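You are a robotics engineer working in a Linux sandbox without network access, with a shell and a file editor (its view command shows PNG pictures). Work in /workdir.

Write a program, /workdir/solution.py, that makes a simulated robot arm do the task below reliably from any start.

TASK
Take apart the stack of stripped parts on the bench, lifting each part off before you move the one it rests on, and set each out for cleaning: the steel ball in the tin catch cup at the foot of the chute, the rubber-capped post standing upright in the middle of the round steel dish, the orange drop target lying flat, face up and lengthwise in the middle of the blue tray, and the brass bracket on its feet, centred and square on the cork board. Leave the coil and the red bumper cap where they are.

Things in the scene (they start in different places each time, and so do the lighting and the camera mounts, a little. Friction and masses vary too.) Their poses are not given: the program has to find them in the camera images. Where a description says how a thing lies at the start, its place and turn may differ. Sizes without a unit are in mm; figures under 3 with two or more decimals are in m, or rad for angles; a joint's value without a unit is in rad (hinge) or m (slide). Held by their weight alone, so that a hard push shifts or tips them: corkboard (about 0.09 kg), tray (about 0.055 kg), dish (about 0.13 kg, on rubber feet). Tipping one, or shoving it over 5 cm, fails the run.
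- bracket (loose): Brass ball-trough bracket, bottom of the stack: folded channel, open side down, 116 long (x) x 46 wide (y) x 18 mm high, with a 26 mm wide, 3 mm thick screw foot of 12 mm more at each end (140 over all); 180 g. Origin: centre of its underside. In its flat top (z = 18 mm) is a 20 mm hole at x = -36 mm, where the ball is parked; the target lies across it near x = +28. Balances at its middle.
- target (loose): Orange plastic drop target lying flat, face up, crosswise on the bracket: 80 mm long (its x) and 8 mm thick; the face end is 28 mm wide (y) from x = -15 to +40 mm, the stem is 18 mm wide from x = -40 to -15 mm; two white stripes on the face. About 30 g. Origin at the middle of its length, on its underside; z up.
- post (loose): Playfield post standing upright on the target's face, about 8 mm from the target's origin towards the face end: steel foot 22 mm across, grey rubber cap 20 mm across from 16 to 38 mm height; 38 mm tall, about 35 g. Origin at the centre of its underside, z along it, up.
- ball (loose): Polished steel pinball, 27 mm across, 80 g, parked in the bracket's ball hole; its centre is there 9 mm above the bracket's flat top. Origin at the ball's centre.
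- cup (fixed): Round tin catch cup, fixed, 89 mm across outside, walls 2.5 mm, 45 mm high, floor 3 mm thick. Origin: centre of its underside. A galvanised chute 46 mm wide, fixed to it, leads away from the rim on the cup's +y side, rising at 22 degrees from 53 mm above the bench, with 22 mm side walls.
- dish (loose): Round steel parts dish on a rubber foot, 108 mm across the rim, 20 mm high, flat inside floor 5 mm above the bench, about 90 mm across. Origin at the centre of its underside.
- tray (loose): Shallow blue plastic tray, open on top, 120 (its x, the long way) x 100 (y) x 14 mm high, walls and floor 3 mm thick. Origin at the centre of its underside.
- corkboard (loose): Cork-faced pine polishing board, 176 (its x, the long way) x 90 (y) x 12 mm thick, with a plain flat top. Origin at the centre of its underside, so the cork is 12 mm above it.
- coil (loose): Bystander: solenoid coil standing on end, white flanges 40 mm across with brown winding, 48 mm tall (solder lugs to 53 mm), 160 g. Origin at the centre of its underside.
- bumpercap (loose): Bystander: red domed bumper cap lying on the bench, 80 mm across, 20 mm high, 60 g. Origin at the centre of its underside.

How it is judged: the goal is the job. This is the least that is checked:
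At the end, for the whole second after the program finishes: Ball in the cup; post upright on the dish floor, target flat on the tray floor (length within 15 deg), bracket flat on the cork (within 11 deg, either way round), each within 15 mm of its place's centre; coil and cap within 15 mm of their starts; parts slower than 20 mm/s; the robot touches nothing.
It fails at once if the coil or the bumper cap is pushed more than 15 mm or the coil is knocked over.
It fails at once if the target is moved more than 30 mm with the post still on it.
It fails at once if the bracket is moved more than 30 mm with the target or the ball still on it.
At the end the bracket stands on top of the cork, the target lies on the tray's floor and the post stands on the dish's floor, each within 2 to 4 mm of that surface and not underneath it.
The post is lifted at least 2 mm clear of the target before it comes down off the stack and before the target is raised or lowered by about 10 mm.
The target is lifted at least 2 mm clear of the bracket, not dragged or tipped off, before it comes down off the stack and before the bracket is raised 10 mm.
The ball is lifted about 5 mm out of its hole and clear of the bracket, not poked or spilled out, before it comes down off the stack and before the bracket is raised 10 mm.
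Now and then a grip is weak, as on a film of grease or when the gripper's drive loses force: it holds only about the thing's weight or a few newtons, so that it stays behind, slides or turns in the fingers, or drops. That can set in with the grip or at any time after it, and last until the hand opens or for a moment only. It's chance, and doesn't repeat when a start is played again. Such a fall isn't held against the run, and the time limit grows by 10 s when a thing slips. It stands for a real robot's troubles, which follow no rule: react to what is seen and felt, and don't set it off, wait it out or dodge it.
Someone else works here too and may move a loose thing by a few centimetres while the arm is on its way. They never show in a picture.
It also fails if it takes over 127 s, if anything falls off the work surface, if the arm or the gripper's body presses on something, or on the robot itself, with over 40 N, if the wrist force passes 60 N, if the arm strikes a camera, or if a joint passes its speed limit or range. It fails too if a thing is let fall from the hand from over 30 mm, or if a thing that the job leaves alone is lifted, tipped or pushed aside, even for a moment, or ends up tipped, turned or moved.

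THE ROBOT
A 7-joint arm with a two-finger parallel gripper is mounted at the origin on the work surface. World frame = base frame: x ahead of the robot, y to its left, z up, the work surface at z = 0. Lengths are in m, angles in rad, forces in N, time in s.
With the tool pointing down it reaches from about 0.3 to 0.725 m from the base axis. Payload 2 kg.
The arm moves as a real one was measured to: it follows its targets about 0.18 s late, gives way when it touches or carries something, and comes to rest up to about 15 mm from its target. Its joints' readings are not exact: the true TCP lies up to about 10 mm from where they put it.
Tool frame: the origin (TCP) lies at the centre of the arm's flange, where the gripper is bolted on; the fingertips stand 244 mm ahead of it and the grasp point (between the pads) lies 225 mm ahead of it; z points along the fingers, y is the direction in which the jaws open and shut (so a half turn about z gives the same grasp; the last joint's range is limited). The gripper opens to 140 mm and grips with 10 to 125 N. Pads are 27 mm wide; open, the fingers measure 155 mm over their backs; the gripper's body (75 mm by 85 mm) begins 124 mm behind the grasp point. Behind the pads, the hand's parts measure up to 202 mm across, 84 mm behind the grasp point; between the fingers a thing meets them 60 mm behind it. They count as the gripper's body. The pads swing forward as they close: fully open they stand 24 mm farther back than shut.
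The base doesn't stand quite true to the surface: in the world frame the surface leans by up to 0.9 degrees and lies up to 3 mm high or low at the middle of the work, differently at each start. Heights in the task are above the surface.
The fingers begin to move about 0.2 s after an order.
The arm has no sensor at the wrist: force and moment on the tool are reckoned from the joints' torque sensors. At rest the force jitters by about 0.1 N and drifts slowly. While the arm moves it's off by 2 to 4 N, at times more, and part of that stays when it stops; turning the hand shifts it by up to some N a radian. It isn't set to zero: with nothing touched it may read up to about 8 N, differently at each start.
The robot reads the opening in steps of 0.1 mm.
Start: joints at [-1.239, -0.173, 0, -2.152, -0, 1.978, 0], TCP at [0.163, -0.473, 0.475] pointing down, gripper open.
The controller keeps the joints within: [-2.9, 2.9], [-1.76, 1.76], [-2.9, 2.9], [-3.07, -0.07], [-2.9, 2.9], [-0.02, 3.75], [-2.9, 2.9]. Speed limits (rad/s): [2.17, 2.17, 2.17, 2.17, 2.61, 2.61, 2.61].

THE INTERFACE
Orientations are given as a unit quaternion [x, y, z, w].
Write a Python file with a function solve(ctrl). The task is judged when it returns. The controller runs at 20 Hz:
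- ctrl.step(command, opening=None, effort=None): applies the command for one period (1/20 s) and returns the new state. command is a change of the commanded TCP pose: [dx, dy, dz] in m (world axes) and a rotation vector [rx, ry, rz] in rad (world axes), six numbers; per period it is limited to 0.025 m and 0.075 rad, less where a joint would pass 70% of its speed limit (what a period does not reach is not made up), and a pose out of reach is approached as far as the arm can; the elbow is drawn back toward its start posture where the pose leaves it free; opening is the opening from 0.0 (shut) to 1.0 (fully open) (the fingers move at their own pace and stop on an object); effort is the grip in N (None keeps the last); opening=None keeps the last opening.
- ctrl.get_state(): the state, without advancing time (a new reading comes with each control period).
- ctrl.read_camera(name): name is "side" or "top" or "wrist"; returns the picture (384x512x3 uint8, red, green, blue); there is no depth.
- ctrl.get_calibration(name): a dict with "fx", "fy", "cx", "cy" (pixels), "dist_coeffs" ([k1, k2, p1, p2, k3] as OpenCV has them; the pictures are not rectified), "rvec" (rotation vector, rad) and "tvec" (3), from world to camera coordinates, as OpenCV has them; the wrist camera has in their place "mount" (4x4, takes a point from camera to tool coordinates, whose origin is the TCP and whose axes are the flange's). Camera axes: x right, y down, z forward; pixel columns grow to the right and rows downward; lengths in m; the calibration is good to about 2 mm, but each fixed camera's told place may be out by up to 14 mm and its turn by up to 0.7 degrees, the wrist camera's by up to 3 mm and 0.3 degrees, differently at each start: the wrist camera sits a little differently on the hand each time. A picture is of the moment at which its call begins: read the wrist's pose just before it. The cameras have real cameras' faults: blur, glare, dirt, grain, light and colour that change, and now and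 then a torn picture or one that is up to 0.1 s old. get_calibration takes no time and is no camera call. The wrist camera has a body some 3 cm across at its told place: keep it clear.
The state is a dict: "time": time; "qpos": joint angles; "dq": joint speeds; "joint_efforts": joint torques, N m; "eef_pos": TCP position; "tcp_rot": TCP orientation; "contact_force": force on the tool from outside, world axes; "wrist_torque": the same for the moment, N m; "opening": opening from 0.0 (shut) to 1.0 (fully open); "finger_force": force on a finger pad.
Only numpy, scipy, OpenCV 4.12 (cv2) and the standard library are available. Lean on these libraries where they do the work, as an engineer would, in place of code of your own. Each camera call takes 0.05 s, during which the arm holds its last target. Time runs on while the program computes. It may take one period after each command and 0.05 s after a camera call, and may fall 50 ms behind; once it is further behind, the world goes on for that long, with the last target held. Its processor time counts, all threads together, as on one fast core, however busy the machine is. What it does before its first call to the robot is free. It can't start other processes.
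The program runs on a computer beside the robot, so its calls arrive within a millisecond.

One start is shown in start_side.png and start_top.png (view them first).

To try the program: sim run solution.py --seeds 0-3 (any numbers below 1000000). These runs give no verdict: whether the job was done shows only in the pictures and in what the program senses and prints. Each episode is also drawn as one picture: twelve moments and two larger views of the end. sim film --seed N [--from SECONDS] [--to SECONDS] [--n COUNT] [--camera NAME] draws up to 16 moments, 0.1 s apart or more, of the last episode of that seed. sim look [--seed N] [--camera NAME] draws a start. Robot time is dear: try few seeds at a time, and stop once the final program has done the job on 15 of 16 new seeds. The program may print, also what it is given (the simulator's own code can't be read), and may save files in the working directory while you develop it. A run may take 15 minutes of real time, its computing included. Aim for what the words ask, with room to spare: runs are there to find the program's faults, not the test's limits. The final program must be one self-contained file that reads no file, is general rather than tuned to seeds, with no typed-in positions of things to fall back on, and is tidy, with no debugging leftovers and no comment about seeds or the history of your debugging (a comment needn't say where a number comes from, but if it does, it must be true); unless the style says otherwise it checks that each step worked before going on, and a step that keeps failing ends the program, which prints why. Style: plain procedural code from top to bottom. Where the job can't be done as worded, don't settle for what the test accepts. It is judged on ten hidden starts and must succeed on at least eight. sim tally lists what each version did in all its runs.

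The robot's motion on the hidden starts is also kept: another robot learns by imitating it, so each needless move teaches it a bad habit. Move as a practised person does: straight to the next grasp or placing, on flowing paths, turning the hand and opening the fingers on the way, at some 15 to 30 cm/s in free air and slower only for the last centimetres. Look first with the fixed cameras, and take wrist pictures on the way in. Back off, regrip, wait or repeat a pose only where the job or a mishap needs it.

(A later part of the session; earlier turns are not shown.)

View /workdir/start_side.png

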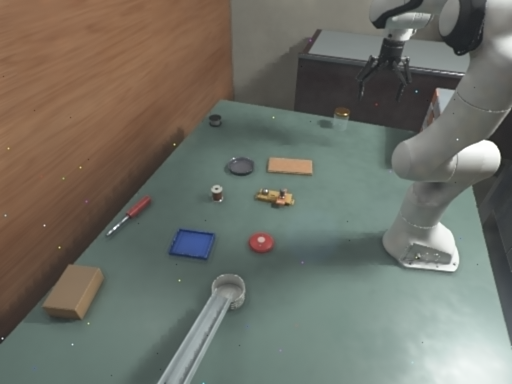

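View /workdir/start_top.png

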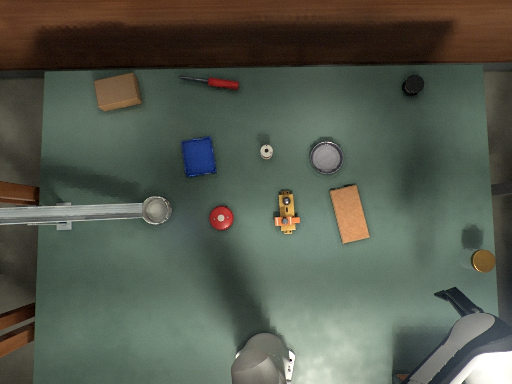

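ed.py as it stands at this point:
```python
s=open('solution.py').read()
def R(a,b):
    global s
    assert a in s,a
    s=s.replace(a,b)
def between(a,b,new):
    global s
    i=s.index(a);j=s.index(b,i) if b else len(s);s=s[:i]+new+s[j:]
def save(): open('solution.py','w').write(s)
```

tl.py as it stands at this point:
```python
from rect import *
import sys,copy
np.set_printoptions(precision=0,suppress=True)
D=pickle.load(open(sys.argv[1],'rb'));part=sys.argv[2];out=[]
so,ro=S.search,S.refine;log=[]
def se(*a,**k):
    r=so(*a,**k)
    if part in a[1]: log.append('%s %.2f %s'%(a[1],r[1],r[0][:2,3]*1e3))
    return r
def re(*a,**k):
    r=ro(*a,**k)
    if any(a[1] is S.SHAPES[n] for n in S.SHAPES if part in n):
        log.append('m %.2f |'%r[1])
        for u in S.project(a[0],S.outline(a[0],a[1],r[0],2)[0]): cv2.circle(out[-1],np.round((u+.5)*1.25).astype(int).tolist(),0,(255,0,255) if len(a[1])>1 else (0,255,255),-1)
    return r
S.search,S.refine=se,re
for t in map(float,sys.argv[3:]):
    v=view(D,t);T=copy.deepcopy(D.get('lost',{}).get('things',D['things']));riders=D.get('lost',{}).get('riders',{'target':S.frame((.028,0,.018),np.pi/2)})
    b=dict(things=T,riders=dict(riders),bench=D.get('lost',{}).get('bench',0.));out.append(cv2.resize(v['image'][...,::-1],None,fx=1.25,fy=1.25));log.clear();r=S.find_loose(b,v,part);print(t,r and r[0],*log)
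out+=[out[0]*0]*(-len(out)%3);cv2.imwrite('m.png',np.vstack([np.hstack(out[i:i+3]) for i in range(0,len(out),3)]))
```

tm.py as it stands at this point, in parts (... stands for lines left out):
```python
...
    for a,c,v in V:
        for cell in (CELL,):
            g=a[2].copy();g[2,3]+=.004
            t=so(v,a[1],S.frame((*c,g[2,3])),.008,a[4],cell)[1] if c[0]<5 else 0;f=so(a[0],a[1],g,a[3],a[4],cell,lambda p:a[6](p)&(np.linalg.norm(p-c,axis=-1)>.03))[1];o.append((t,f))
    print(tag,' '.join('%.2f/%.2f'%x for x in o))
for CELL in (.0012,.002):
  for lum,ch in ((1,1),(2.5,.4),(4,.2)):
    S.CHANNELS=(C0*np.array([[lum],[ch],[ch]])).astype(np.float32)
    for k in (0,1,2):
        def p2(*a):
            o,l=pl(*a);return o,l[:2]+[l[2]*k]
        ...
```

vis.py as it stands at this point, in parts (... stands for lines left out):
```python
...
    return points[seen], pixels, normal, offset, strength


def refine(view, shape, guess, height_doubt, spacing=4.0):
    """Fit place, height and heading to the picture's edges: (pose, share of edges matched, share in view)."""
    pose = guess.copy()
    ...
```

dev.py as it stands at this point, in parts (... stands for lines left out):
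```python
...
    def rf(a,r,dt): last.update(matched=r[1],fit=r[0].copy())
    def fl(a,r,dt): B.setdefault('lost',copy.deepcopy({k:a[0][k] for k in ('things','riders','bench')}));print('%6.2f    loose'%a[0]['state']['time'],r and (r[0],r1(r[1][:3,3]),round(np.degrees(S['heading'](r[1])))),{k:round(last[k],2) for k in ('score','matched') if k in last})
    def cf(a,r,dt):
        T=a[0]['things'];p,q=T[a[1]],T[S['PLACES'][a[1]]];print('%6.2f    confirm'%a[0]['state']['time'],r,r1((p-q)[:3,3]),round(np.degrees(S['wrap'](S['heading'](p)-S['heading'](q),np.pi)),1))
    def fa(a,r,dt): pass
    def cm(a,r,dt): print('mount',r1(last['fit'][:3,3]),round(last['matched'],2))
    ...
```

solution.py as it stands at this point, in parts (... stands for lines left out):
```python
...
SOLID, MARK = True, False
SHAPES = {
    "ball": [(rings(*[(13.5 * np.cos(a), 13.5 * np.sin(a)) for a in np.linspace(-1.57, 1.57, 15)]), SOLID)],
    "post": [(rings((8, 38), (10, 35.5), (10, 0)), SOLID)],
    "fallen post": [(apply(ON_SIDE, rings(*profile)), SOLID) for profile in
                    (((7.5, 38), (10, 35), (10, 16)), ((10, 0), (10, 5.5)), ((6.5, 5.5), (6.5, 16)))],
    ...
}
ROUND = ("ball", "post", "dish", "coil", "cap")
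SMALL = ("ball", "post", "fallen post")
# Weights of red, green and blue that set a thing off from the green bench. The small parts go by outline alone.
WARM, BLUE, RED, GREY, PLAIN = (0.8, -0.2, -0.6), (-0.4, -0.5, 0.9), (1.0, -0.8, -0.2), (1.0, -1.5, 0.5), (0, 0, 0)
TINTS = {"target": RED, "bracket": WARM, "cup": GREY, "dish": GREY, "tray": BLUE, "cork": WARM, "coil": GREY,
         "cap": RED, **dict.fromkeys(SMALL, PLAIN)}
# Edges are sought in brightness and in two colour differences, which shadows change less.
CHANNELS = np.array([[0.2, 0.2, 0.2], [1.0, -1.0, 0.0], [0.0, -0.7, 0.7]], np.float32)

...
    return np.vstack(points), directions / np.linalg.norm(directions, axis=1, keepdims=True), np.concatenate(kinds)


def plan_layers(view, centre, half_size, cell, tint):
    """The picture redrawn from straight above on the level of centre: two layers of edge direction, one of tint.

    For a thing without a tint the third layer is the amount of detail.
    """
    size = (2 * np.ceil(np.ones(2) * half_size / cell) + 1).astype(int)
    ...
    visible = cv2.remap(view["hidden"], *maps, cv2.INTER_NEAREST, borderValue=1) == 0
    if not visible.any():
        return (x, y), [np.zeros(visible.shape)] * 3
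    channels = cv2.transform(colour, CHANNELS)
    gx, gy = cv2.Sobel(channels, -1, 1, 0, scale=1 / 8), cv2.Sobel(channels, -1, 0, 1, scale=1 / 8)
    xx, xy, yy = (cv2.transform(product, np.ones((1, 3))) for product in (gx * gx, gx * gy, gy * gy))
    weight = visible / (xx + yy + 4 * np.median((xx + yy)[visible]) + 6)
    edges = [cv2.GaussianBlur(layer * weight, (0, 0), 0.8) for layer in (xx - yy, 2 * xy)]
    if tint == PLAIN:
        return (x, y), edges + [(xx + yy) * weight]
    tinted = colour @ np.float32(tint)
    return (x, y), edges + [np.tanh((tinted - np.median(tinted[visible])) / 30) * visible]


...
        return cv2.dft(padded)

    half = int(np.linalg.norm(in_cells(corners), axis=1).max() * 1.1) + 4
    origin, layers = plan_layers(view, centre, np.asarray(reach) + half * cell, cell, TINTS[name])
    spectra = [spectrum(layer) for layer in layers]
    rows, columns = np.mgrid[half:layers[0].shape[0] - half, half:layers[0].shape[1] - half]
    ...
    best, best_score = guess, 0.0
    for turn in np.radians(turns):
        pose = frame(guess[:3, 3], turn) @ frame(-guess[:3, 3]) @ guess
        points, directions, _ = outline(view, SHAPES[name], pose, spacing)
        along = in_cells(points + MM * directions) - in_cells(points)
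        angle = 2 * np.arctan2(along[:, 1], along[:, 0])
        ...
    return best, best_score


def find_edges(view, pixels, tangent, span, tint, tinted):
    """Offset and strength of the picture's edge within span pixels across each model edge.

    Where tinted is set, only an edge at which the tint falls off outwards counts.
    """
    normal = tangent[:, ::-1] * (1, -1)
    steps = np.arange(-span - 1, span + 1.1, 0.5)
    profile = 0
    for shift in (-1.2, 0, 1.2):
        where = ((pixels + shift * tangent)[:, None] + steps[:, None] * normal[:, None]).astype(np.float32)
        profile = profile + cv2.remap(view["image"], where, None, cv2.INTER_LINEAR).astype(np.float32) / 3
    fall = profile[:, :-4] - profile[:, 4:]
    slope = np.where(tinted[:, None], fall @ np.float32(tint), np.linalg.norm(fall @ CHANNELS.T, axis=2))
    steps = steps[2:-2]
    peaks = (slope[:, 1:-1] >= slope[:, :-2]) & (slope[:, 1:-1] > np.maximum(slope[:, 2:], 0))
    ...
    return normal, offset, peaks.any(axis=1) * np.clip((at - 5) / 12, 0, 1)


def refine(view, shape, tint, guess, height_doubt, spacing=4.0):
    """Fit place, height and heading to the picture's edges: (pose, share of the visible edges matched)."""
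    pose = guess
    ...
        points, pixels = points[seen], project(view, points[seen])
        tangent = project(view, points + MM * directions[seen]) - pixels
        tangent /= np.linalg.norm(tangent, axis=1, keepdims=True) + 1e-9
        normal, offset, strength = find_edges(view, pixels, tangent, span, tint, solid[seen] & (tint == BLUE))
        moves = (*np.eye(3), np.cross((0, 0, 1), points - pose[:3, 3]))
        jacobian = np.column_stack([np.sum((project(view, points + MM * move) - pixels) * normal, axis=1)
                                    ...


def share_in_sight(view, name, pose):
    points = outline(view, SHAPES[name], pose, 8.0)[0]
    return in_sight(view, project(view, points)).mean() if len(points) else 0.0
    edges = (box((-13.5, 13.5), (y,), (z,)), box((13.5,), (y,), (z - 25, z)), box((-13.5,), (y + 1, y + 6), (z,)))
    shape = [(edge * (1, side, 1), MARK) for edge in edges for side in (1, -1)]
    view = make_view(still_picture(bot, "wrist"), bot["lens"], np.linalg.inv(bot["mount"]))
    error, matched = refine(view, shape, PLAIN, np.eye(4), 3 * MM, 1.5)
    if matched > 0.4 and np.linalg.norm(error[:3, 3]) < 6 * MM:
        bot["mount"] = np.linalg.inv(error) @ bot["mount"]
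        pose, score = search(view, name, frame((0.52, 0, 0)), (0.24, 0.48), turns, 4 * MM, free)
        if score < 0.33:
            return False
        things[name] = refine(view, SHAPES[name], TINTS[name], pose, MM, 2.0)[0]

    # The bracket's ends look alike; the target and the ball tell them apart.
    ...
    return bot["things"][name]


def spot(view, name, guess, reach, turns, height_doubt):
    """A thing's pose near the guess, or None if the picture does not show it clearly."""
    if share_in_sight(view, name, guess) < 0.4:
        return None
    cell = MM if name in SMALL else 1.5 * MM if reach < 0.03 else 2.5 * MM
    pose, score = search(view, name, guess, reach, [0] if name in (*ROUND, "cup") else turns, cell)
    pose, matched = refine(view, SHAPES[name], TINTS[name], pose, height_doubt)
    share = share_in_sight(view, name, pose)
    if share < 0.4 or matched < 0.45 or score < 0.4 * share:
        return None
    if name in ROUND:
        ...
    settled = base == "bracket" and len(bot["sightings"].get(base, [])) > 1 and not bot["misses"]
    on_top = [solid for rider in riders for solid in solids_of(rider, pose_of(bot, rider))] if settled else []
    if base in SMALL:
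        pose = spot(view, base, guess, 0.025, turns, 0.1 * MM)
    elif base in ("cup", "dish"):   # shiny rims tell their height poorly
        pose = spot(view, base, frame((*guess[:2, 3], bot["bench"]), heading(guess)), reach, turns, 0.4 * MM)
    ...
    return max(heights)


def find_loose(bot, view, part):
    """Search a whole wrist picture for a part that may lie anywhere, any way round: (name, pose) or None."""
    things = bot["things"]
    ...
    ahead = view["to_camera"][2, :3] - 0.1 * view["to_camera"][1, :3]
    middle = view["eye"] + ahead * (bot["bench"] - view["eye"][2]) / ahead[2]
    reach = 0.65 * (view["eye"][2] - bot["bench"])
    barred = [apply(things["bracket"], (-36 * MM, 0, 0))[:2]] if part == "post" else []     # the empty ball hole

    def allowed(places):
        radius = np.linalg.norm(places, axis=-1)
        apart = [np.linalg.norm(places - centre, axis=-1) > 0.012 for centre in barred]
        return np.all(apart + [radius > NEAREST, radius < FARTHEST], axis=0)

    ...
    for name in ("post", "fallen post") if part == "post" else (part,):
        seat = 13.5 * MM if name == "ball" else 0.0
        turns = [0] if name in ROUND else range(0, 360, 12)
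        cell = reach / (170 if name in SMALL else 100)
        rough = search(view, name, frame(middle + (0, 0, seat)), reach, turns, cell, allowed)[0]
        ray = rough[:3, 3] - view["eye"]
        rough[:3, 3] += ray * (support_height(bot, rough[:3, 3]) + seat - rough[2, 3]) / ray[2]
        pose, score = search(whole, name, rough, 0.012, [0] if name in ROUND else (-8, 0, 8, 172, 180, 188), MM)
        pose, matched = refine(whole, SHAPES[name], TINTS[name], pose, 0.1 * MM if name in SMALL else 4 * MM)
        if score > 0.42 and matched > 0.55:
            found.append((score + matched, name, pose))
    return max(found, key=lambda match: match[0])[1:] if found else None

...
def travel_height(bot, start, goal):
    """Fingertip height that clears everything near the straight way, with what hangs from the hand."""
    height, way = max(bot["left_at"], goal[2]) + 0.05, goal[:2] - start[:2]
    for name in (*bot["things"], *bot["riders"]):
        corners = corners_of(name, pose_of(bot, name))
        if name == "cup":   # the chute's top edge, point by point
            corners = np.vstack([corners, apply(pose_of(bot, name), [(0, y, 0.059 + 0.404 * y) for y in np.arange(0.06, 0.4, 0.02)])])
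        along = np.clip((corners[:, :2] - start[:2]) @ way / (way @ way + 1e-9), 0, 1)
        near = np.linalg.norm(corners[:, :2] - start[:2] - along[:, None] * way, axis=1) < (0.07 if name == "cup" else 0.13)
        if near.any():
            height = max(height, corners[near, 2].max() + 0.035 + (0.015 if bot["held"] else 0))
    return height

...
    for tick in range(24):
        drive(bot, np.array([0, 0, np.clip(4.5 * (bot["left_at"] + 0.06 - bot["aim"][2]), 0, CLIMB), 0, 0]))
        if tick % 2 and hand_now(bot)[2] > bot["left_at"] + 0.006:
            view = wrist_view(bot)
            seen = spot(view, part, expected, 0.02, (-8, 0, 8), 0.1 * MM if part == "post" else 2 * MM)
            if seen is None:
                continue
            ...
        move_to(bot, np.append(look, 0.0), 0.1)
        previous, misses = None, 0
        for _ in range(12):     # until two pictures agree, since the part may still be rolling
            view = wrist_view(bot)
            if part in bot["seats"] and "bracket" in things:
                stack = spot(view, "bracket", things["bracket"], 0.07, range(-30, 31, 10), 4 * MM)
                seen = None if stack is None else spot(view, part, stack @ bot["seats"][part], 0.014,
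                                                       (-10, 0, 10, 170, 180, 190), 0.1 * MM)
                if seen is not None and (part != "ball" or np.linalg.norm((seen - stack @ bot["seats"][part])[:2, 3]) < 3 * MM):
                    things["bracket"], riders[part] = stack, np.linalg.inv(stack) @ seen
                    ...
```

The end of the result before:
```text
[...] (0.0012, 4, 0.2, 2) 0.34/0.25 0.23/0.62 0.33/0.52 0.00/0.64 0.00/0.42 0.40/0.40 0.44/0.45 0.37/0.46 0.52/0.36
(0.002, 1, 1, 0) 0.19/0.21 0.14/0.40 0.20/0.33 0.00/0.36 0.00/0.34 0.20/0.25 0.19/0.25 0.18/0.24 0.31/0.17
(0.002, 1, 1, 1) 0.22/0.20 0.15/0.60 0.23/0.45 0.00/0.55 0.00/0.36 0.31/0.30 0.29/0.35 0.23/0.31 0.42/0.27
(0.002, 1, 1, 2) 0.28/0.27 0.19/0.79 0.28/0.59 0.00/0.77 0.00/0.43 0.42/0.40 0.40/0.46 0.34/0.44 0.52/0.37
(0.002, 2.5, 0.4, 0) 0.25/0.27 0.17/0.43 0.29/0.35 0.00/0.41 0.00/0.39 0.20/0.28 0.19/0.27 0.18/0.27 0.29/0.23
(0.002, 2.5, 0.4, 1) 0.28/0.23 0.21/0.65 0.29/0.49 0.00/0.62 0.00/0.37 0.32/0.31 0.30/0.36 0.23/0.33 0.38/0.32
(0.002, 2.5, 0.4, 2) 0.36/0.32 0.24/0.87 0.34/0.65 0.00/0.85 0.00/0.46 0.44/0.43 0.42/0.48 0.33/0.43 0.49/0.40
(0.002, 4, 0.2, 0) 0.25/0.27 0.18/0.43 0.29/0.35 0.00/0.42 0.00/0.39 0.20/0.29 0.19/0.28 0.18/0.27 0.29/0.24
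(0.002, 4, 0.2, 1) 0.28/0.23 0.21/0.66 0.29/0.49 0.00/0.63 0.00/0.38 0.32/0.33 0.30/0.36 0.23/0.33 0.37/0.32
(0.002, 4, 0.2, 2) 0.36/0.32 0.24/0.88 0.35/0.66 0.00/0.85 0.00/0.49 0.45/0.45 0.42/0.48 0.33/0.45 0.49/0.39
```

```bash
cd /workdir; python3 - <<'E'
from ed import *
R('''        return (x, y), edges + [(xx + yy) * weight]
''','''        grey = cv2.GaussianBlur(colour.mean(axis=2), (0, 0), 2 * MM / cell)
        hxx, hxy, hyy = (cv2.Sobel(grey, -1, *order, scale=(MM / cell) ** 2) for order in ((2, 0), (1, 1), (0, 2)))
        peak = -(hxx + hyy) / 2 - np.hypot((hxx - hyy) / 2, hxy)      # the weaker of the two downward curvatures
        spread = cv2.getStructuringElement(cv2.MORPH_ELLIPSE, (2 * round(9 * MM / cell) + 1,) * 2)
        return (x, y), edges + [GL * cv2.dilate(np.clip(peak / GS - 0.2, 0, 1).astype(np.float32) * visible, spread)]
''')
R('TRIES = 4\n','TRIES = 4\nGL,GS=1,6\n')
R('is the amount of detail','marks glints, which the steel parts show on any background')
R('channels = cv2.transform(colour, CHANNELS)','channels = cv2.transform(colour, CHANNELS * np.float32([[2], [0.5], [0.5]] if tint == PLAIN else 1))')
R('''[:2]] if part == "post" else []     # the empty ball hole''','''[:2]] if part in SMALL else []     # the empty ball hole''')
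R('> 0.012 for centre','> 0.016 for centre')
save()
s=open('tm.py').read();s=s[:s.index('for CELL')]+'''
for CELL in (.0012,.002):
  for S.GL,S.GS in ((0,1),(1,3),(1,6),(1,12),(2,6),(2,12)): run((CELL,S.GL,S.GS))
'''
s=s.replace('o.append((t,f))','o.append((t,f))')
open('tm.py','w').write(s)
E
OMP_NUM_THREADS=1 python3 tm.py
```

```text
(0.0012, 0, 1) 0.24/0.22 0.18/0.20 0.28/0.21 0.00/0.23 0.00/0.38 0.25/0.25 0.27/0.27 0.22/0.22 0.36/0.20
(0.0012, 1, 3) 0.30/0.26 0.20/0.24 0.29/0.28 0.00/0.29 0.00/0.35 0.28/0.30 0.30/0.29 0.22/0.29 0.45/0.35
(0.0012, 1, 6) 0.38/0.26 0.27/0.27 0.32/0.29 0.00/0.30 0.00/0.33 0.33/0.30 0.36/0.31 0.27/0.30 0.49/0.35
(0.0012, 1, 12) 0.44/0.24 0.35/0.23 0.38/0.23 0.00/0.24 0.00/0.35 0.39/0.26 0.38/0.33 0.34/0.28 0.47/0.25
(0.0012, 2, 6) 0.59/0.47 0.45/0.55 0.45/0.45 0.00/0.58 0.00/0.45 0.47/0.43 0.48/0.52 0.35/0.51 0.62/0.56
(0.0012, 2, 12) 0.70/0.44 0.60/0.37 0.60/0.43 0.00/0.37 0.00/0.33 0.57/0.32 0.52/0.57 0.49/0.52 0.64/0.46
(0.002, 0, 1) 0.24/0.26 0.17/0.25 0.28/0.27 0.00/0.25 0.00/0.38 0.20/0.27 0.19/0.27 0.18/0.22 0.29/0.22
(0.002, 1, 3) 0.37/0.33 0.23/0.35 0.29/0.30 0.00/0.28 0.00/0.35 0.36/0.36 0.35/0.36 0.21/0.33 0.52/0.42
(0.002, 1, 6) 0.41/0.33 0.28/0.33 0.34/0.29 0.00/0.28 0.00/0.35 0.45/0.29 0.42/0.32 0.31/0.27 0.50/0.30
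(0.002, 1, 12) 0.41/0.28 0.30/0.29 0.38/0.27 0.00/0.29 0.00/0.35 0.44/0.27 0.39/0.27 0.33/0.25 0.46/0.23
(0.002, 2, 6) 0.64/0.42 0.47/0.46 0.49/0.40 0.00/0.43 0.00/0.48 0.70/0.43 0.67/0.56 0.51/0.49 0.72/0.40
(0.002, 2, 12) 0.63/0.32 0.51/0.39 0.55/0.28 0.00/0.44 0.00/0.33 0.68/0.27 0.61/0.44 0.55/0.40 0.65/0.26
```

```bash
cd /workdir; python3 - <<'E'
from ed import *
R('GL,GS=1,6\n','');R('[GL * cv2','[2 * cv2');R('peak / GS','peak / 14')
between('# Weights of red','# Edges are sought','''# Weights of red, green and blue that set a thing off from the green bench.
WARM, BLUE, RED, GREY = (0.8, -0.2, -0.6), (-0.4, -0.5, 0.9), (1.0, -0.8, -0.2), (1.0, -1.5, 0.5)
TINTS = {"target": RED, "bracket": WARM, "cup": GREY, "dish": GREY, "tray": BLUE, "cork": WARM, "coil": GREY, "cap": RED}
''')
between('def plan_layers','    size = (2','''def plan_layers(view, name, centre, half_size, cell):
    """The picture redrawn from straight above on the level of centre, as three layers to match a thing against.

    Two give the direction of edges. The third is the thing's tint or, for bare steel, glints.
    """
''')
R('if tint == PLAIN else 1','if name in SMALL else 1');R('    if tint == PLAIN:\n','    if name in ("ball", "fallen post"):\n')
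R('colour @ np.float32(tint)\n','colour @ np.float32(TINTS.get(name, (0, 0, 0)))\n')
R('plan_layers(view, centre, np.asarray(reach) + half * cell, cell, TINTS[name])','plan_layers(view, name, centre, np.asarray(reach) + half * cell, cell)')
R('def find_edges(view, pixels, tangent, span, tint, tinted):','def find_edges(view, pixels, tangent, span, blue_inside):')
R('''edge.

    Where tinted is set, only an edge at which the tint falls off outwards counts.
    """''','''edge."""''')
R('''np.where(tinted[:, None], fall @ np.float32(tint), np.linalg.norm(fall @ CHANNELS.T, axis=2))''','''fall @ np.float32(BLUE) if blue_inside else np.linalg.norm(fall @ CHANNELS.T, axis=2)''')
R('def refine(view, shape, tint, guess,','def refine(view, shape, guess,');R('span, tint, solid[seen] & (tint == BLUE))','span, shape is SHAPES["tray"])')
R('SHAPES[name], TINTS[name], ','SHAPES[name], ');R('shape, PLAIN, ','shape, ')
R('"post": [(rings((8, 38), (10, 35.5), (10, 0)), SOLID)]','"post": [(rings((7.5, 38), (10, 35), (10, 16)), SOLID), (rings((10.3, 0), (10.3, 5.5)), SOLID)]')
R('def spot(view, name, guess, reach, turns, height_doubt):','def spot(view, name, guess, reach, turns, height_doubt, least_score=0.4):')
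R('matched < 0.45 or score < 0.4 * share','matched < least_score or score < least_score * share')
R('spot(view, base, guess, 0.025, turns, 0.1 * MM)','spot(view, base, guess, 0.03 if bot["misses"] else 0.012, turns, 0.1 * MM, 0.3)')
R('''seen = spot(view, part, expected, 0.02, (-8, 0, 8), 0.1 * MM if part == "post" else 2 * MM)''','''if part == "post":  # grey on grey, but its place is known closely
                seen = spot(view, part, expected, 0.007, [0], 0.1 * MM, 0.28)
            else:
                seen = spot(view, part, expected, 0.02, (-8, 0, 8), 2 * MM)''')
R('(-10, 0, 10, 170, 180, 190), 0.1 * MM)','(-10, 0, 10, 170, 180, 190), 0.1 * MM, 0.55)')
R('''        if score > 0.42 and matched > 0.55:
''','''        if score > 0.42 and matched > 0.45:
            if name == "target" and not shows_stripes(whole, pose):
                raise RuntimeError("the target has landed face down, and the hand cannot turn it over")
''')
R('def find_loose','''def shows_stripes(view, pose):
    """Whether a target shows the white stripes of its face. They are far bluer than the orange beside them."""
    blue = []
    for xs in ((32.5, -10.5), (24, -2)):
        pixels = project(view, apply(pose, box(xs, (-6, 0, 6), (8,)))).astype(np.float32)
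        blue.append(cv2.remap(view["image"], pixels[None], None, cv2.INTER_LINEAR)[..., 2].astype(float))
    return np.mean(blue[0] - blue[1]) > 12


def find_loose''')
R('cell = reach / (170 if name in SMALL else 100)','cell = reach / (150 if name in SMALL else 100)')
R('''            view = wrist_view(bot)
            if part in bot["seats"]''','''            view = wrist_view(bot)
            if part in bot["seats"]''')
R('(0.07 if name == "cup" else 0.13)','(0.055 if name == "cup" else 0.13)')
R('''corners[near, 2].max() + 0.035 + (0.015 if bot["held"] else 0))''','''corners[near, 2].max() + hang + 0.028)''')
R('''    for name in (*bot["things"], *bot["riders"]):
        corners''','''    hang = 0.0
    if bot["held"]:
        hang = max(0.0, goal[2] - corners_of(bot["held"], tool_for(goal) @ bot["grip"])[:, 2].min())
    for name in (*bot["things"], *bot["riders"]):
        corners''')
save()
s=open('dev.py').read()
s=s.replace("print('%6.2f    confirm'%a[0]['state']['time'],r,","a[1]=='ball' or print('%6.2f    confirm'%a[0]['state']['time'],r,[(round(x.get('score',0),2),round(x.get('matched',0),2)) for x in spots[-2:]],").replace("p,q=T[a[1]],","p,q=T.get(a[1],np.eye(4)),")
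open('dev.py','w').write(s)
E
sed -i 's/S.PLAIN,//' rect.py; python3 tl.py d/r2696.pkl post 16.09 17.48 17.73; python3 tl.py d/r18384.pkl ball 5.93 7.12 9.28 11.43 14.97; time sim run dev.py --seeds 10-17
```

```text
16.09 fallen post post 0.40 [442. -98.] post 0.34 [441. -97.] m 0.10 | fallen post 0.64 [ 518. -200.] fallen post 0.59 [ 517. -199.] m 0.62 |
17.48 fallen post post 0.35 [ 500. -236.] post 0.20 [ 488. -232.] m 0.27 | fallen post 0.62 [ 522. -213.] fallen post 0.45 [ 521. -214.] m 0.48 |
17.73 fallen post post 0.39 [ 500. -236.] post 0.21 [ 489. -231.] m 0.47 | fallen post 0.64 [ 523. -213.] fallen post 0.45 [ 523. -213.] m 0.47 |
5.93 ball ball 0.63 [449. -51.] ball 0.69 [444. -51.] m 0.77 |
7.12 ball ball 0.66 [446. -57.] ball 0.63 [442. -52.] m 0.83 |
9.28 ball ball 0.67 [454. -56.] ball 0.60 [447. -51.] m 0.76 |
11.43 ball ball 0.34 [ 416. -278.] ball 0.45 [ 416. -279.] m 0.62 |
14.97 None ball 0.38 [464. 136.] ball 0.25 [463. 128.] m 0.80 |
seed 10: ran (27.95 s, 0.1 s of it while the program computed)
  peaks (forces smoothed over 0.04 s; joint_speed as a share of its limit): {'wrist_N': 7.36, 'joint_speed': 0.37}
  printed:
    mount [1.4 1.4 1.3] 0.9
      3.25 ball     arrived  err mm [-1.1 -0.8 -0.1] yaw -0.3 tilt 0.2 n=9 goal [ 0.547 -0.137  0.024 -1.4    0.   ]
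      3.65    grip 24.1 mm 29.6 N
      7.10 cup      touched  err mm [ 0.1 -0.3  2.6] yaw -0.2 tilt -0.0 n=7 goal [ 0.435  0.298  0.012 -1.4    0.   ]
     10.90 post     arrived  err mm [ 0.6 -1.   0.8] yaw 0.0 tilt -0.1 n=6 goal [ 0.605 -0.155  0.045 -1.792  0.   ]
     11.30    grip 18.2 mm 29.8 N
     13.55 dish     touched  err mm [ 0.1  0.3 -0.2] yaw 0.0 tilt 0.0 n=5 goal [ 0.505 -0.261  0.024 -1.792  0.   ]
     14.15    confirm None [(0.47, 0.93), (0.74, 0.99)] [ 0.3 -0.9  4. ] -14.3
     15.70 target   arrived  err mm [-0.1 -0.7  0.8] yaw -0.3 tilt 0.1 n=9 goal [ 0.607 -0.152  0.023 -1.847  0.   ]
     16.10    grip 26.1 mm 29.9 N
     19.00 tray     touched  err mm [ 0.4  0.8 -0.5] yaw 0.1 tilt -0.2 n=8 goal [ 0.452  0.15   0.009 -0.093  0.   ]
     19.60    confirm None [(1.35, 0.95), (0.77, 0.98)] [ 2.  -2.8  3.4] -0.2
     22.05 bracket  arrived  err mm [ 0.3 -1.   0.4] yaw 0.3 tilt 0.0 n=8 goal [ 0.582 -0.144  0.008 -0.217  0.   ]
     22.45    grip 43.6 mm 46.6 N
     25.50 cork     touched  err mm [-0.6 -0.3 -1.5] yaw 0.1 tilt 0.0 n=5 goal [0.632 0.276 0.024 0.199 0.   ]
     26.10    confirm None [(0.65, 0.97), (0.72, 0.96)] [ 1.  -1.7 12.5] -0.2
    All four parts are set out.
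    WEAK [(16.3, 'target', 8.3), (16.35, 'target', 7.3), (16.4, 'target', 7.0), (16.45, 'target', 7.0), (16.5, 'target', 7.0), (16.55, 'target', 7.0)] 46
    /workdir/d/r76805.pkl t=26.6
seed 11: ran (30.35 s, 0.2 s of it while the program computed)
  peaks (forces smoothed over 0.04 s; joint_speed as a share of its limit): {'wrist_N': 8.44, 'joint_speed': 0.39}
  printed:
    mount [ 2.  -1.8 -0.6] 0.96
      3.03 ball     arrived  err mm [ 0.  -0.5  0.6] yaw -0.3 tilt 0.2 n=10 goal [ 0.454 -0.187  0.018 -1.528  0.   ]
      3.43    grip 24.0 mm 32.0 N
      7.68 cup      touched  err mm [ 2.5  1.2 -8.2] yaw -0.2 tilt -0.0 n=7 goal [ 0.311  0.328  0.009 -1.528  0.   ]
     11.53 post     arrived  err mm [-0.3 -0.   1.4] yaw 0.1 tilt 0.1 n=6 goal [ 0.394 -0.164  0.042 -1.763  0.   ]
     11.93    grip 18.2 mm 29.8 N
     14.83 dish     touched  err mm [ 0.5 -1.  -2.2] yaw -0.2 tilt -0.1 n=7 goal [ 0.399  0.233  0.02  -1.763  0.   ]
     15.43    confirm None [(0.4, 0.76), (0.61, 0.94)] [ 2.6 -0.5  5.6] -11.1
     18.13 target   arrived  err mm [-0.5  0.   0.7] yaw 0.2 tilt 0.1 n=7 goal [ 0.394 -0.166  0.019 -1.773  0.   ]
     18.53    grip 26.1 mm 29.8 N
     21.58 tray     touched  err mm [ 0.1 -0.6  1.3] yaw 0.1 tilt -0.1 n=6 goal [0.623 0.241 0.004 0.01  0.   ]
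     22.18    confirm None [(1.18, 0.98), (0.73, 0.97)] [ 0.2 -1.3  4. ] 3.0
     25.03 bracket  arrived  err mm [0.4 0.7 0.6] yaw 0.2 tilt 0.1 n=9 goal [ 0.413 -0.178  0.005 -0.198  0.   ]
     25.43    grip 43.7 mm 45.1 N
     27.83 cork     touched  err mm [ 2.  -0.1  0.6] yaw 0.1 tilt -0.3 n=4 goal [ 0.353 -0.414  0.015 -0.213  0.   ]
     28.43    confirm None [(0.74, 0.99), (0.73, 0.96)] [ 0.9 -1.3 13.9] 0.4
    All four parts are set out.
    /workdir/d/r79665.pkl t=29.0
seed 12: ran (40.49 s, 0.24 s of it while the program computed)
  peaks (forces smoothed over 0.04 s; joint_speed as a share of its limit): {'wrist_N': 8.09, 'joint_speed': 0.34}
  printed:
    mount [-0.9 -0.1 -1.8] 1.0
      2.38 ball     arrived  err mm [-1.2 -0.3  1.4] yaw -0.2 tilt 0.2 n=9 goal [ 0.409 -0.392  0.028 -1.455  0.   ]
      2.77    grip 23.9 mm 31.5 N
      3.12 cup      slipped  err mm [ -91.2 -676.3   31.7] yaw -0.1 tilt 0.4 n=0 goal [ 0.501  0.284  0.016 -1.455  0.   ]
    Looking again: the ball slipped from the fingers.
      4.67 ball     arrived  err mm [-0.1 -0.5  0.8] yaw -0.1 tilt 0.1 n=7 goal [ 0.409 -0.392  0.029 -1.457  0.   ]
      5.08    grip 23.8 mm 31.5 N
      9.62 cup      touched  err mm [ 0.8 -1.8 -3.6] yaw -0.1 tilt -0.4 n=7 goal [ 0.509  0.281  0.017 -1.457  0.   ]
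     14.28 post     arrived  err mm [-0.5 -1.   0.9] yaw 0.2 tilt 0.0 n=6 goal [ 0.468 -0.408  0.049 -1.727  0.   ]
     14.68    grip 18.2 mm 29.8 N
     18.48 dish     touched  err mm [ 0.9 -0.9 -1.7] yaw -0.1 tilt -0.1 n=6 goal [ 0.672  0.157  0.027 -1.727  0.   ]
     19.07    confirm None [(0.41, 0.65), (0.57, 0.94)] [1.6 0.3 5.5] -10.6
     23.18 target   unseen   err mm [ 0.5  0.5 49.7] yaw 0.0 tilt 0.1 n=1 goal [ 0.473 -0.394  0.026 -1.452  0.   ]
    Looking again: the target could not be reached (unseen).
     24.82 target   arrived  err mm [-0.9 -1.   1.3] yaw 0.4 tilt -0.1 n=7 goal [ 0.472 -0.405  0.026 -1.812  0.   ]
     25.23    grip 26.0 mm 30.5 N
     25.57 tray     slipped  err mm [ -27.8 -569.1   33.9] yaw -105.0 tilt -0.1 n=0 goal [0.5   0.163 0.012 0.021 0.   ]
    Looking again: the target slipped from the fingers.
     27.18 target   arrived  err mm [-0.5 -0.2  1.1] yaw 0.1 tilt 0.0 n=7 goal [ 0.472 -0.404  0.026 -1.81   0.   ]
     27.57    grip 26.1 mm 29.7 N
     31.12 tray     touched  err mm [0.5 0.6 0.1] yaw -0.1 tilt -0.1 n=8 goal [0.506 0.151 0.007 0.025 0.   ]
     31.73    confirm None [(1.12, 0.95), (0.73, 0.98)] [ 0.4 -1.4  3.7] 2.4
     35.08 bracket  arrived  err mm [ 0.  -1.5  1.4] yaw 0.1 tilt -0.0 n=9 goal [ 0.439 -0.395  0.012 -0.173  0.   ]
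     35.48    grip 43.4 mm 47.0 N
     37.88 cork     touched  err mm [-0.8  1.9  5.8] yaw -0.0 tilt 0.2 n=5 goal [ 0.603 -0.084  0.019 -0.232  0.   ]
     38.48    confirm None [(0.65, 0.98), (0.7, 0.86)] [-0.1  0.3 16.6] -0.0
    All four parts are set out.
    WEAK [(2.98, 'ball', 7.0), (3.02, 'ball', 5.7), (3.08, 'ball', 1.0), (3.12, 'ball', 0.0), (25.43, 'target', 4.2), (25.48, 'target', 0.8)] 8
    /workdir/d/r88483.pkl t=39.1
seed 13: ran (28.95 s, 0.2 s of it while the program computed)
  peaks (forces smoothed over 0.04 s; joint_speed as a share of its limit): {'wrist_N': 8.01, 'joint_speed': 0.42}; upsets: ['dish was moved 32 mm at 0.9 s']
  printed:
    mount [-0.1 -2.2 -1.4] 0.93
      3.83 ball     arrived  err mm [ 0.7 -0.8  1.4] yaw -0.2 tilt -0.1 n=9 goal [ 0.623 -0.054  0.023 -1.517  0.   ]
      4.22    grip 24.0 mm 30.0 N
      7.58 cup      touched  err mm [-0.2 -0.1  2.9] yaw -0.3 tilt -0.1 n=7 goal [ 0.363  0.334  0.011 -1.517  0.   ]
     11.18 post     arrived  err mm [ 0.6 -0.9  1.2] yaw 0.1 tilt -0.1 n=6 goal [ 0.565 -0.027  0.046 -1.866  0.   ]
     11.57    grip 18.1 mm 29.9 N
     15.18 dish     touched  err mm [ 0.8  0.4 -0.2] yaw 0.1 tilt 0.2 n=6 goal [ 0.342 -0.425  0.024 -1.866  0.   ]
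     15.78    confirm None [(0.54, 0.73), (0.66, 0.93)] [ 1.3 -0.8  4.1] -19.8
     18.38 target   arrived  err mm [-0.  -1.5 -0.1] yaw -0.3 tilt 0.1 n=8 goal [ 0.562 -0.03   0.023 -1.981  0.   ]
     18.77    grip 26.0 mm 30.7 N
     21.48 tray     touched  err mm [ 1.1 -1.8 15. ] yaw -1.7 tilt -0.1 n=12 goal [0.613 0.206 0.007 0.189 0.   ]
     21.98    confirm None [(1.17, 0.74), (0.71, 0.97)] [-8.4 -0.1 22.1] 3.6
     24.02 bracket  arrived  err mm [ 1.  -0.2  1.4] yaw 1.0 tilt -0.1 n=9 goal [ 0.589 -0.043  0.008 -0.303  0.   ]
     24.43    grip 43.5 mm 46.9 N
     26.38 cork     touched  err mm [-0.9 -0.6  0.7] yaw 0.5 tilt 0.1 n=7 goal [ 0.493 -0.16   0.019 -0.294  0.   ]
     26.98    confirm None [(0.63, 0.98), (0.77, 0.97)] [-0.6 -2.5 13.2] -0.2
    All four parts are set out.
    /workdir/d/r76599.pkl t=27.6
seed 14: ran (30.75 s, 0.2 s of it while the program computed)
  peaks (forces smoothed over 0.04 s; joint_speed as a share of its limit): {'wrist_N': 9.96, 'joint_speed': 0.4}
  printed:
    mount [ 1.  -0.8 -1.4] 1.0
      4.48 ball     arrived  err mm [ 1.3 -0.1  1. ] yaw -0.3 tilt 0.4 n=10 goal [ 0.379  0.246  0.022 -1.402  0.   ]
      4.88    grip 23.9 mm 32.0 N
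      7.18 cup      touched  err mm [-0.   0.7 -0.7] yaw -0.3 tilt 0.0 n=7 goal [ 0.337  0.379  0.008 -1.402  0.   ]
      9.98 post     arrived  err mm [ 1.4 -0.8  0.8] yaw -0.1 tilt -0.0 n=6 goal [ 0.446  0.239  0.041 -1.603  0.   ]
     10.38    grip 18.3 mm 29.7 N
     13.33 dish     touched  err mm [1.1 0.9 1.3] yaw 0.1 tilt 0.0 n=6 goal [ 0.574 -0.048  0.019 -1.603  0.   ]
     13.93    confirm None [(0.43, 0.72), (0.65, 0.84)] [ 0.9 -0.4  7.5] -1.3
     16.03 target   touched  err mm [ 0.2 -2.5  0.6] yaw -0.1 tilt -0.0 n=7 goal [ 0.445  0.241  0.017 -1.539  0.   ]
     16.43    grip 26.0 mm 30.7 N
     20.68 tray     touched  err mm [-0.1 -0.3 -0.1] yaw 0.2 tilt 0.0 n=5 goal [ 0.348 -0.338  0.008 -0.262  0.   ]
     21.28    confirm None [(1.18, 0.95), (0.74, 0.92)] [-1.  -1.6  3.4] -0.4
     24.43 bracket  arrived  err mm [-0.6 -1.3  0.9] yaw -0.4 tilt 0.1 n=9 goal [ 0.411  0.246  0.006 -0.023  0.   ]
     24.83    grip 43.6 mm 46.3 N
     28.23 cork     touched  err mm [0.1 1.2 6.8] yaw 0.2 tilt 0.1 n=5 goal [ 0.68  -0.259  0.017  0.123  0.   ]
     28.83    confirm None [(0.64, 0.97), (0.72, 0.89)] [ 1.6  0.6 16.8] 0.2
    All four parts are set out.
    /workdir/d/r98361.pkl t=29.4
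seed 15: ran (29.94 s, 0.44 s of it while the program computed)
  peaks (forces smoothed over 0.04 s; joint_speed as a share of its limit): {'wrist_N': 9.46, 'joint_speed': 0.45}
  printed:
    mount [-0.2  2.4 -1.9] 0.94
      3.29 ball     arrived  err mm [-0.4 -1.9  0.7] yaw -0.3 tilt 0.2 n=9 goal [ 0.491 -0.1    0.019 -1.337  0.   ]
      3.69    grip 24.0 mm 31.5 N
      7.14 cup      touched  err mm [ 1.3 -0.4  2.6] yaw -0.2 tilt -0.2 n=7 goal [ 0.482  0.345  0.008 -1.337  0.   ]
     10.74 post     arrived  err mm [0.  0.3 0.2] yaw 0.1 tilt -0.1 n=4 goal [ 0.43  -0.075  0.042 -1.848  0.   ]
     11.14    grip 18.1 mm 29.8 N
     13.49 dish     touched  err mm [ 0.5 -0.   0.2] yaw 0.0 tilt 0.2 n=7 goal [ 0.644 -0.209  0.019 -1.848  0.   ]
     14.09    confirm None [(0.41, 0.63), (0.6, 0.95)] [1.6 5.9 5.3] -17.4
     16.19 target   arrived  err mm [-1.1 -2.   0.4] yaw 0.2 tilt -0.1 n=9 goal [ 0.428 -0.074  0.02  -1.893  0.   ]
     16.59    grip 26.1 mm 29.4 N
     18.89 tray     touched  err mm [-0.1 -0.1  0.7] yaw 0.0 tilt 0.1 n=5 goal [ 0.457 -0.29   0.    -2.939  0.   ]
     19.49    confirm None [(1.1, 0.96), (0.75, 0.98)] [-0.2 -1.7  4.5] -0.4
     22.54 bracket  blocked  err mm [ 0.2 -0.5 14.4] yaw -0.1 tilt -0.2 n=17 goal [ 0.455 -0.09   0.005 -0.29   0.   ]
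    Looking again: the bracket could not be reached (blocked).
     23.34    loose ('bracket', array([ 4.55e+02, -9.22e+01,  4.00e-01]), 163) {'score': 0.63, 'matched': 1.0}
     23.51    loose ('bracket', array([455. , -92.4,   0.9]), 163) {'score': 0.63, 'matched': 1.0}
     24.76 bracket  arrived  err mm [0.4 0.2 0.5] yaw 0.9 tilt 0.0 n=7 goal [ 0.455 -0.089  0.005 -0.287  0.   ]
     25.16    grip 43.5 mm 46.0 N
     27.36 cork     touched  err mm [ 0.7 -0.4  4.2] yaw 0.5 tilt -0.2 n=7 goal [ 0.458  0.148  0.015 -0.096  0.   ]
     27.96    confirm None [(0.64, 0.99), (0.68, 0.98)] [ 1.2 -2.4 13.6] -0.5
    All four parts are set out.
    /workdir/d/r96579.pkl t=28.6
seed 16: ran (28.77 s, 0.17 s of it while the program computed)
  peaks (forces smoothed over 0.04 s; joint_speed as a share of its limit): {'wrist_N': 8.3, 'joint_speed': 0.45}; upsets: ['dish was moved 20 mm at 5.4 s']
  printed:
    mount [ 1.7 -0.1 -1.1] 1.0
      3.67 ball     arrived  err mm [ 0.6 -1.1  1.1] yaw -0.2 tilt -0.1 n=10 goal [ 0.62  -0.117  0.027 -1.377  0.   ]
      4.08    grip 23.9 mm 31.2 N
      7.92 cup      touched  err mm [ 1.3 -1.5 -2.8] yaw -0.2 tilt -0.4 n=7 goal [ 0.474  0.369  0.015 -1.377  0.   ]
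     11.78 post     arrived  err mm [-0.4 -1.7  0.9] yaw 0.0 tilt -0.1 n=6 goal [ 0.554 -0.105  0.049 -1.6    0.   ]
     12.18    grip 18.0 mm 29.9 N
     15.18 dish     touched  err mm [-0.1 -1.6 -1.3] yaw -0.0 tilt 0.0 n=6 goal [ 0.683  0.259  0.029 -1.6    0.   ]
     15.78    confirm None [(0.37, 0.67), (0.56, 0.95)] [ 0.8 -4.8  6.1] -6.7
     18.73 target   arrived  err mm [-1.7 -0.7  0.4] yaw 0.1 tilt -0.0 n=8 goal [ 0.554 -0.112  0.027 -1.693  0.   ]
     19.12    grip 26.0 mm 30.8 N
     21.82 tray     touched  err mm [-0.1 -0.5  0. ] yaw 0.4 tilt 0.0 n=16 goal [ 0.465 -0.007  0.01   0.122  0.   ]
     22.43    confirm None [(1.17, 0.87), (0.71, 0.96)] [-0.8 -2.3  4.3] -0.1
     24.07 bracket  arrived  err mm [ 0.7 -1.9  0.5] yaw 0.7 tilt -0.0 n=6 goal [ 0.584 -0.115  0.011 -0.034  0.   ]
     24.48    grip 43.6 mm 46.5 N
     26.32 cork     touched  err mm [ 0.1 -0.2  1. ] yaw 0.3 tilt 0.1 n=5 goal [ 0.599 -0.233  0.023  0.222  0.   ]
     26.93    confirm None [(0.65, 0.94), (0.72, 0.91)] [ 1.2 -1.  13.6] 0.6
    All four parts are set out.
    /workdir/d/r99745.pkl t=27.5
seed 17: ran (32.17 s, 0.37 s of it while the program computed)
  peaks (forces smoothed over 0.04 s; joint_speed as a share of its limit): {'wrist_N': 9.12, 'joint_speed': 0.43}
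  printed:
    mount [-1.9 -0.1 -2.2] 0.97
      3.61 ball     arrived  err mm [ 0.4 -1.   1.4] yaw -0.1 tilt -0.1 n=10 goal [ 0.633 -0.202  0.023 -1.329  0.   ]
      4.01    grip 24.0 mm 31.2 N
      8.16 cup      touched  err mm [ 2.1 -0.6 -1.3] yaw -0.3 tilt -0.0 n=7 goal [ 0.392  0.279  0.012 -1.329  0.   ]
     12.11 post     arrived  err mm [-0.2 -1.7  0.5] yaw 0.1 tilt -0.1 n=7 goal [ 0.566 -0.19   0.045 -1.63   0.   ]
     12.51    grip 18.2 mm 29.8 N
     15.16 dish     touched  err mm [-0.4 -0.   2.4] yaw -0.2 tilt -0.0 n=6 goal [ 0.433  0.16   0.023 -1.63   0.   ]
     15.76    confirm None [(0.37, 0.58), (0.66, 0.79)] [3.4 1.1 6.8] -2.9
     18.36 target   arrived  err mm [-0.4 -2.   1.4] yaw -0.0 tilt -0.0 n=6 goal [ 0.566 -0.194  0.023 -1.596  0.   ]
     18.76    grip 26.1 mm 29.8 N
     21.21 tray     touched  err mm [-0.2 -0.4  0.5] yaw 0.2 tilt 0.0 n=15 goal [ 0.529 -0.068  0.007  0.065  0.   ]
     21.81    confirm None [(1.25, 0.96), (0.71, 0.96)] [ 0.3 -1.7  4.3] 0.0
     23.41 bracket  arrived  err mm [ 0.5 -0.8  0.3] yaw 0.8 tilt 0.0 n=6 goal [ 0.598 -0.199  0.007 -0.063  0.   ]
     23.81    grip 43.6 mm 47.3 N
     24.51 cork     slipped  err mm [197.2 182.2  48.7] yaw -2.3 tilt -0.3 n=0 goal [ 0.384 -0.401  0.019  0.066  0.   ]
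    Looking again: the bracket slipped from the fingers.
     25.56    loose ('bracket', array([ 582.6, -224.7,    1.7]), -177) {'score': 0.82, 'matched': 1.0}
     25.73    loose ('bracket', array([ 582.6, -224.4,    2.3]), -177) {'score': 0.81, 'matched': 1.0}
     26.97 bracket  arrived  err mm [-0.1 -1.5  0.8] yaw -0.1 tilt -0.0 n=7 goal [ 0.583 -0.222  0.008  0.056  0.   ]
     27.37    grip 43.5 mm 46.9 N
     29.62 cork     touched  err mm [0.1 0.5 2.7] yaw 0.4 tilt 0.2 n=6 goal [ 0.398 -0.424  0.014  0.069  0.   ]
     30.22    confirm None [(0.68, 0.95), (0.74, 0.96)] [-0.7 -0.3 14. ] 0.1
    All four parts are set out.
    WEAK [(5.26, 'ball', 13.9), (5.31, 'ball', 12.8), (5.36, 'ball', 12.7), (5.41, 'ball', 12.6), (5.46, 'ball', 12.6), (5.51, 'ball', 12.6)] 50
    /workdir/d/r113292.pkl t=30.8
seed 10 drawn, picture: /workdir/pics/film_19_10.png
seed 11 drawn, picture: /workdir/pics/film_19_11.png
seed 12 drawn, picture: /workdir/pics/film_19_12.png
seed 13 drawn, picture: /workdir/pics/film_19_13.png
seed 14 drawn, picture: /workdir/pics/film_19_14.png
seed 15 drawn, picture: /workdir/pics/film_19_15.png
seed 16 drawn, picture: /workdir/pics/film_19_16.png
seed 17 drawn, picture: /workdir/pics/film_19_17.png
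8 run

real	9m3.352s
user	0m0.054s
sys	0m0.018s
```

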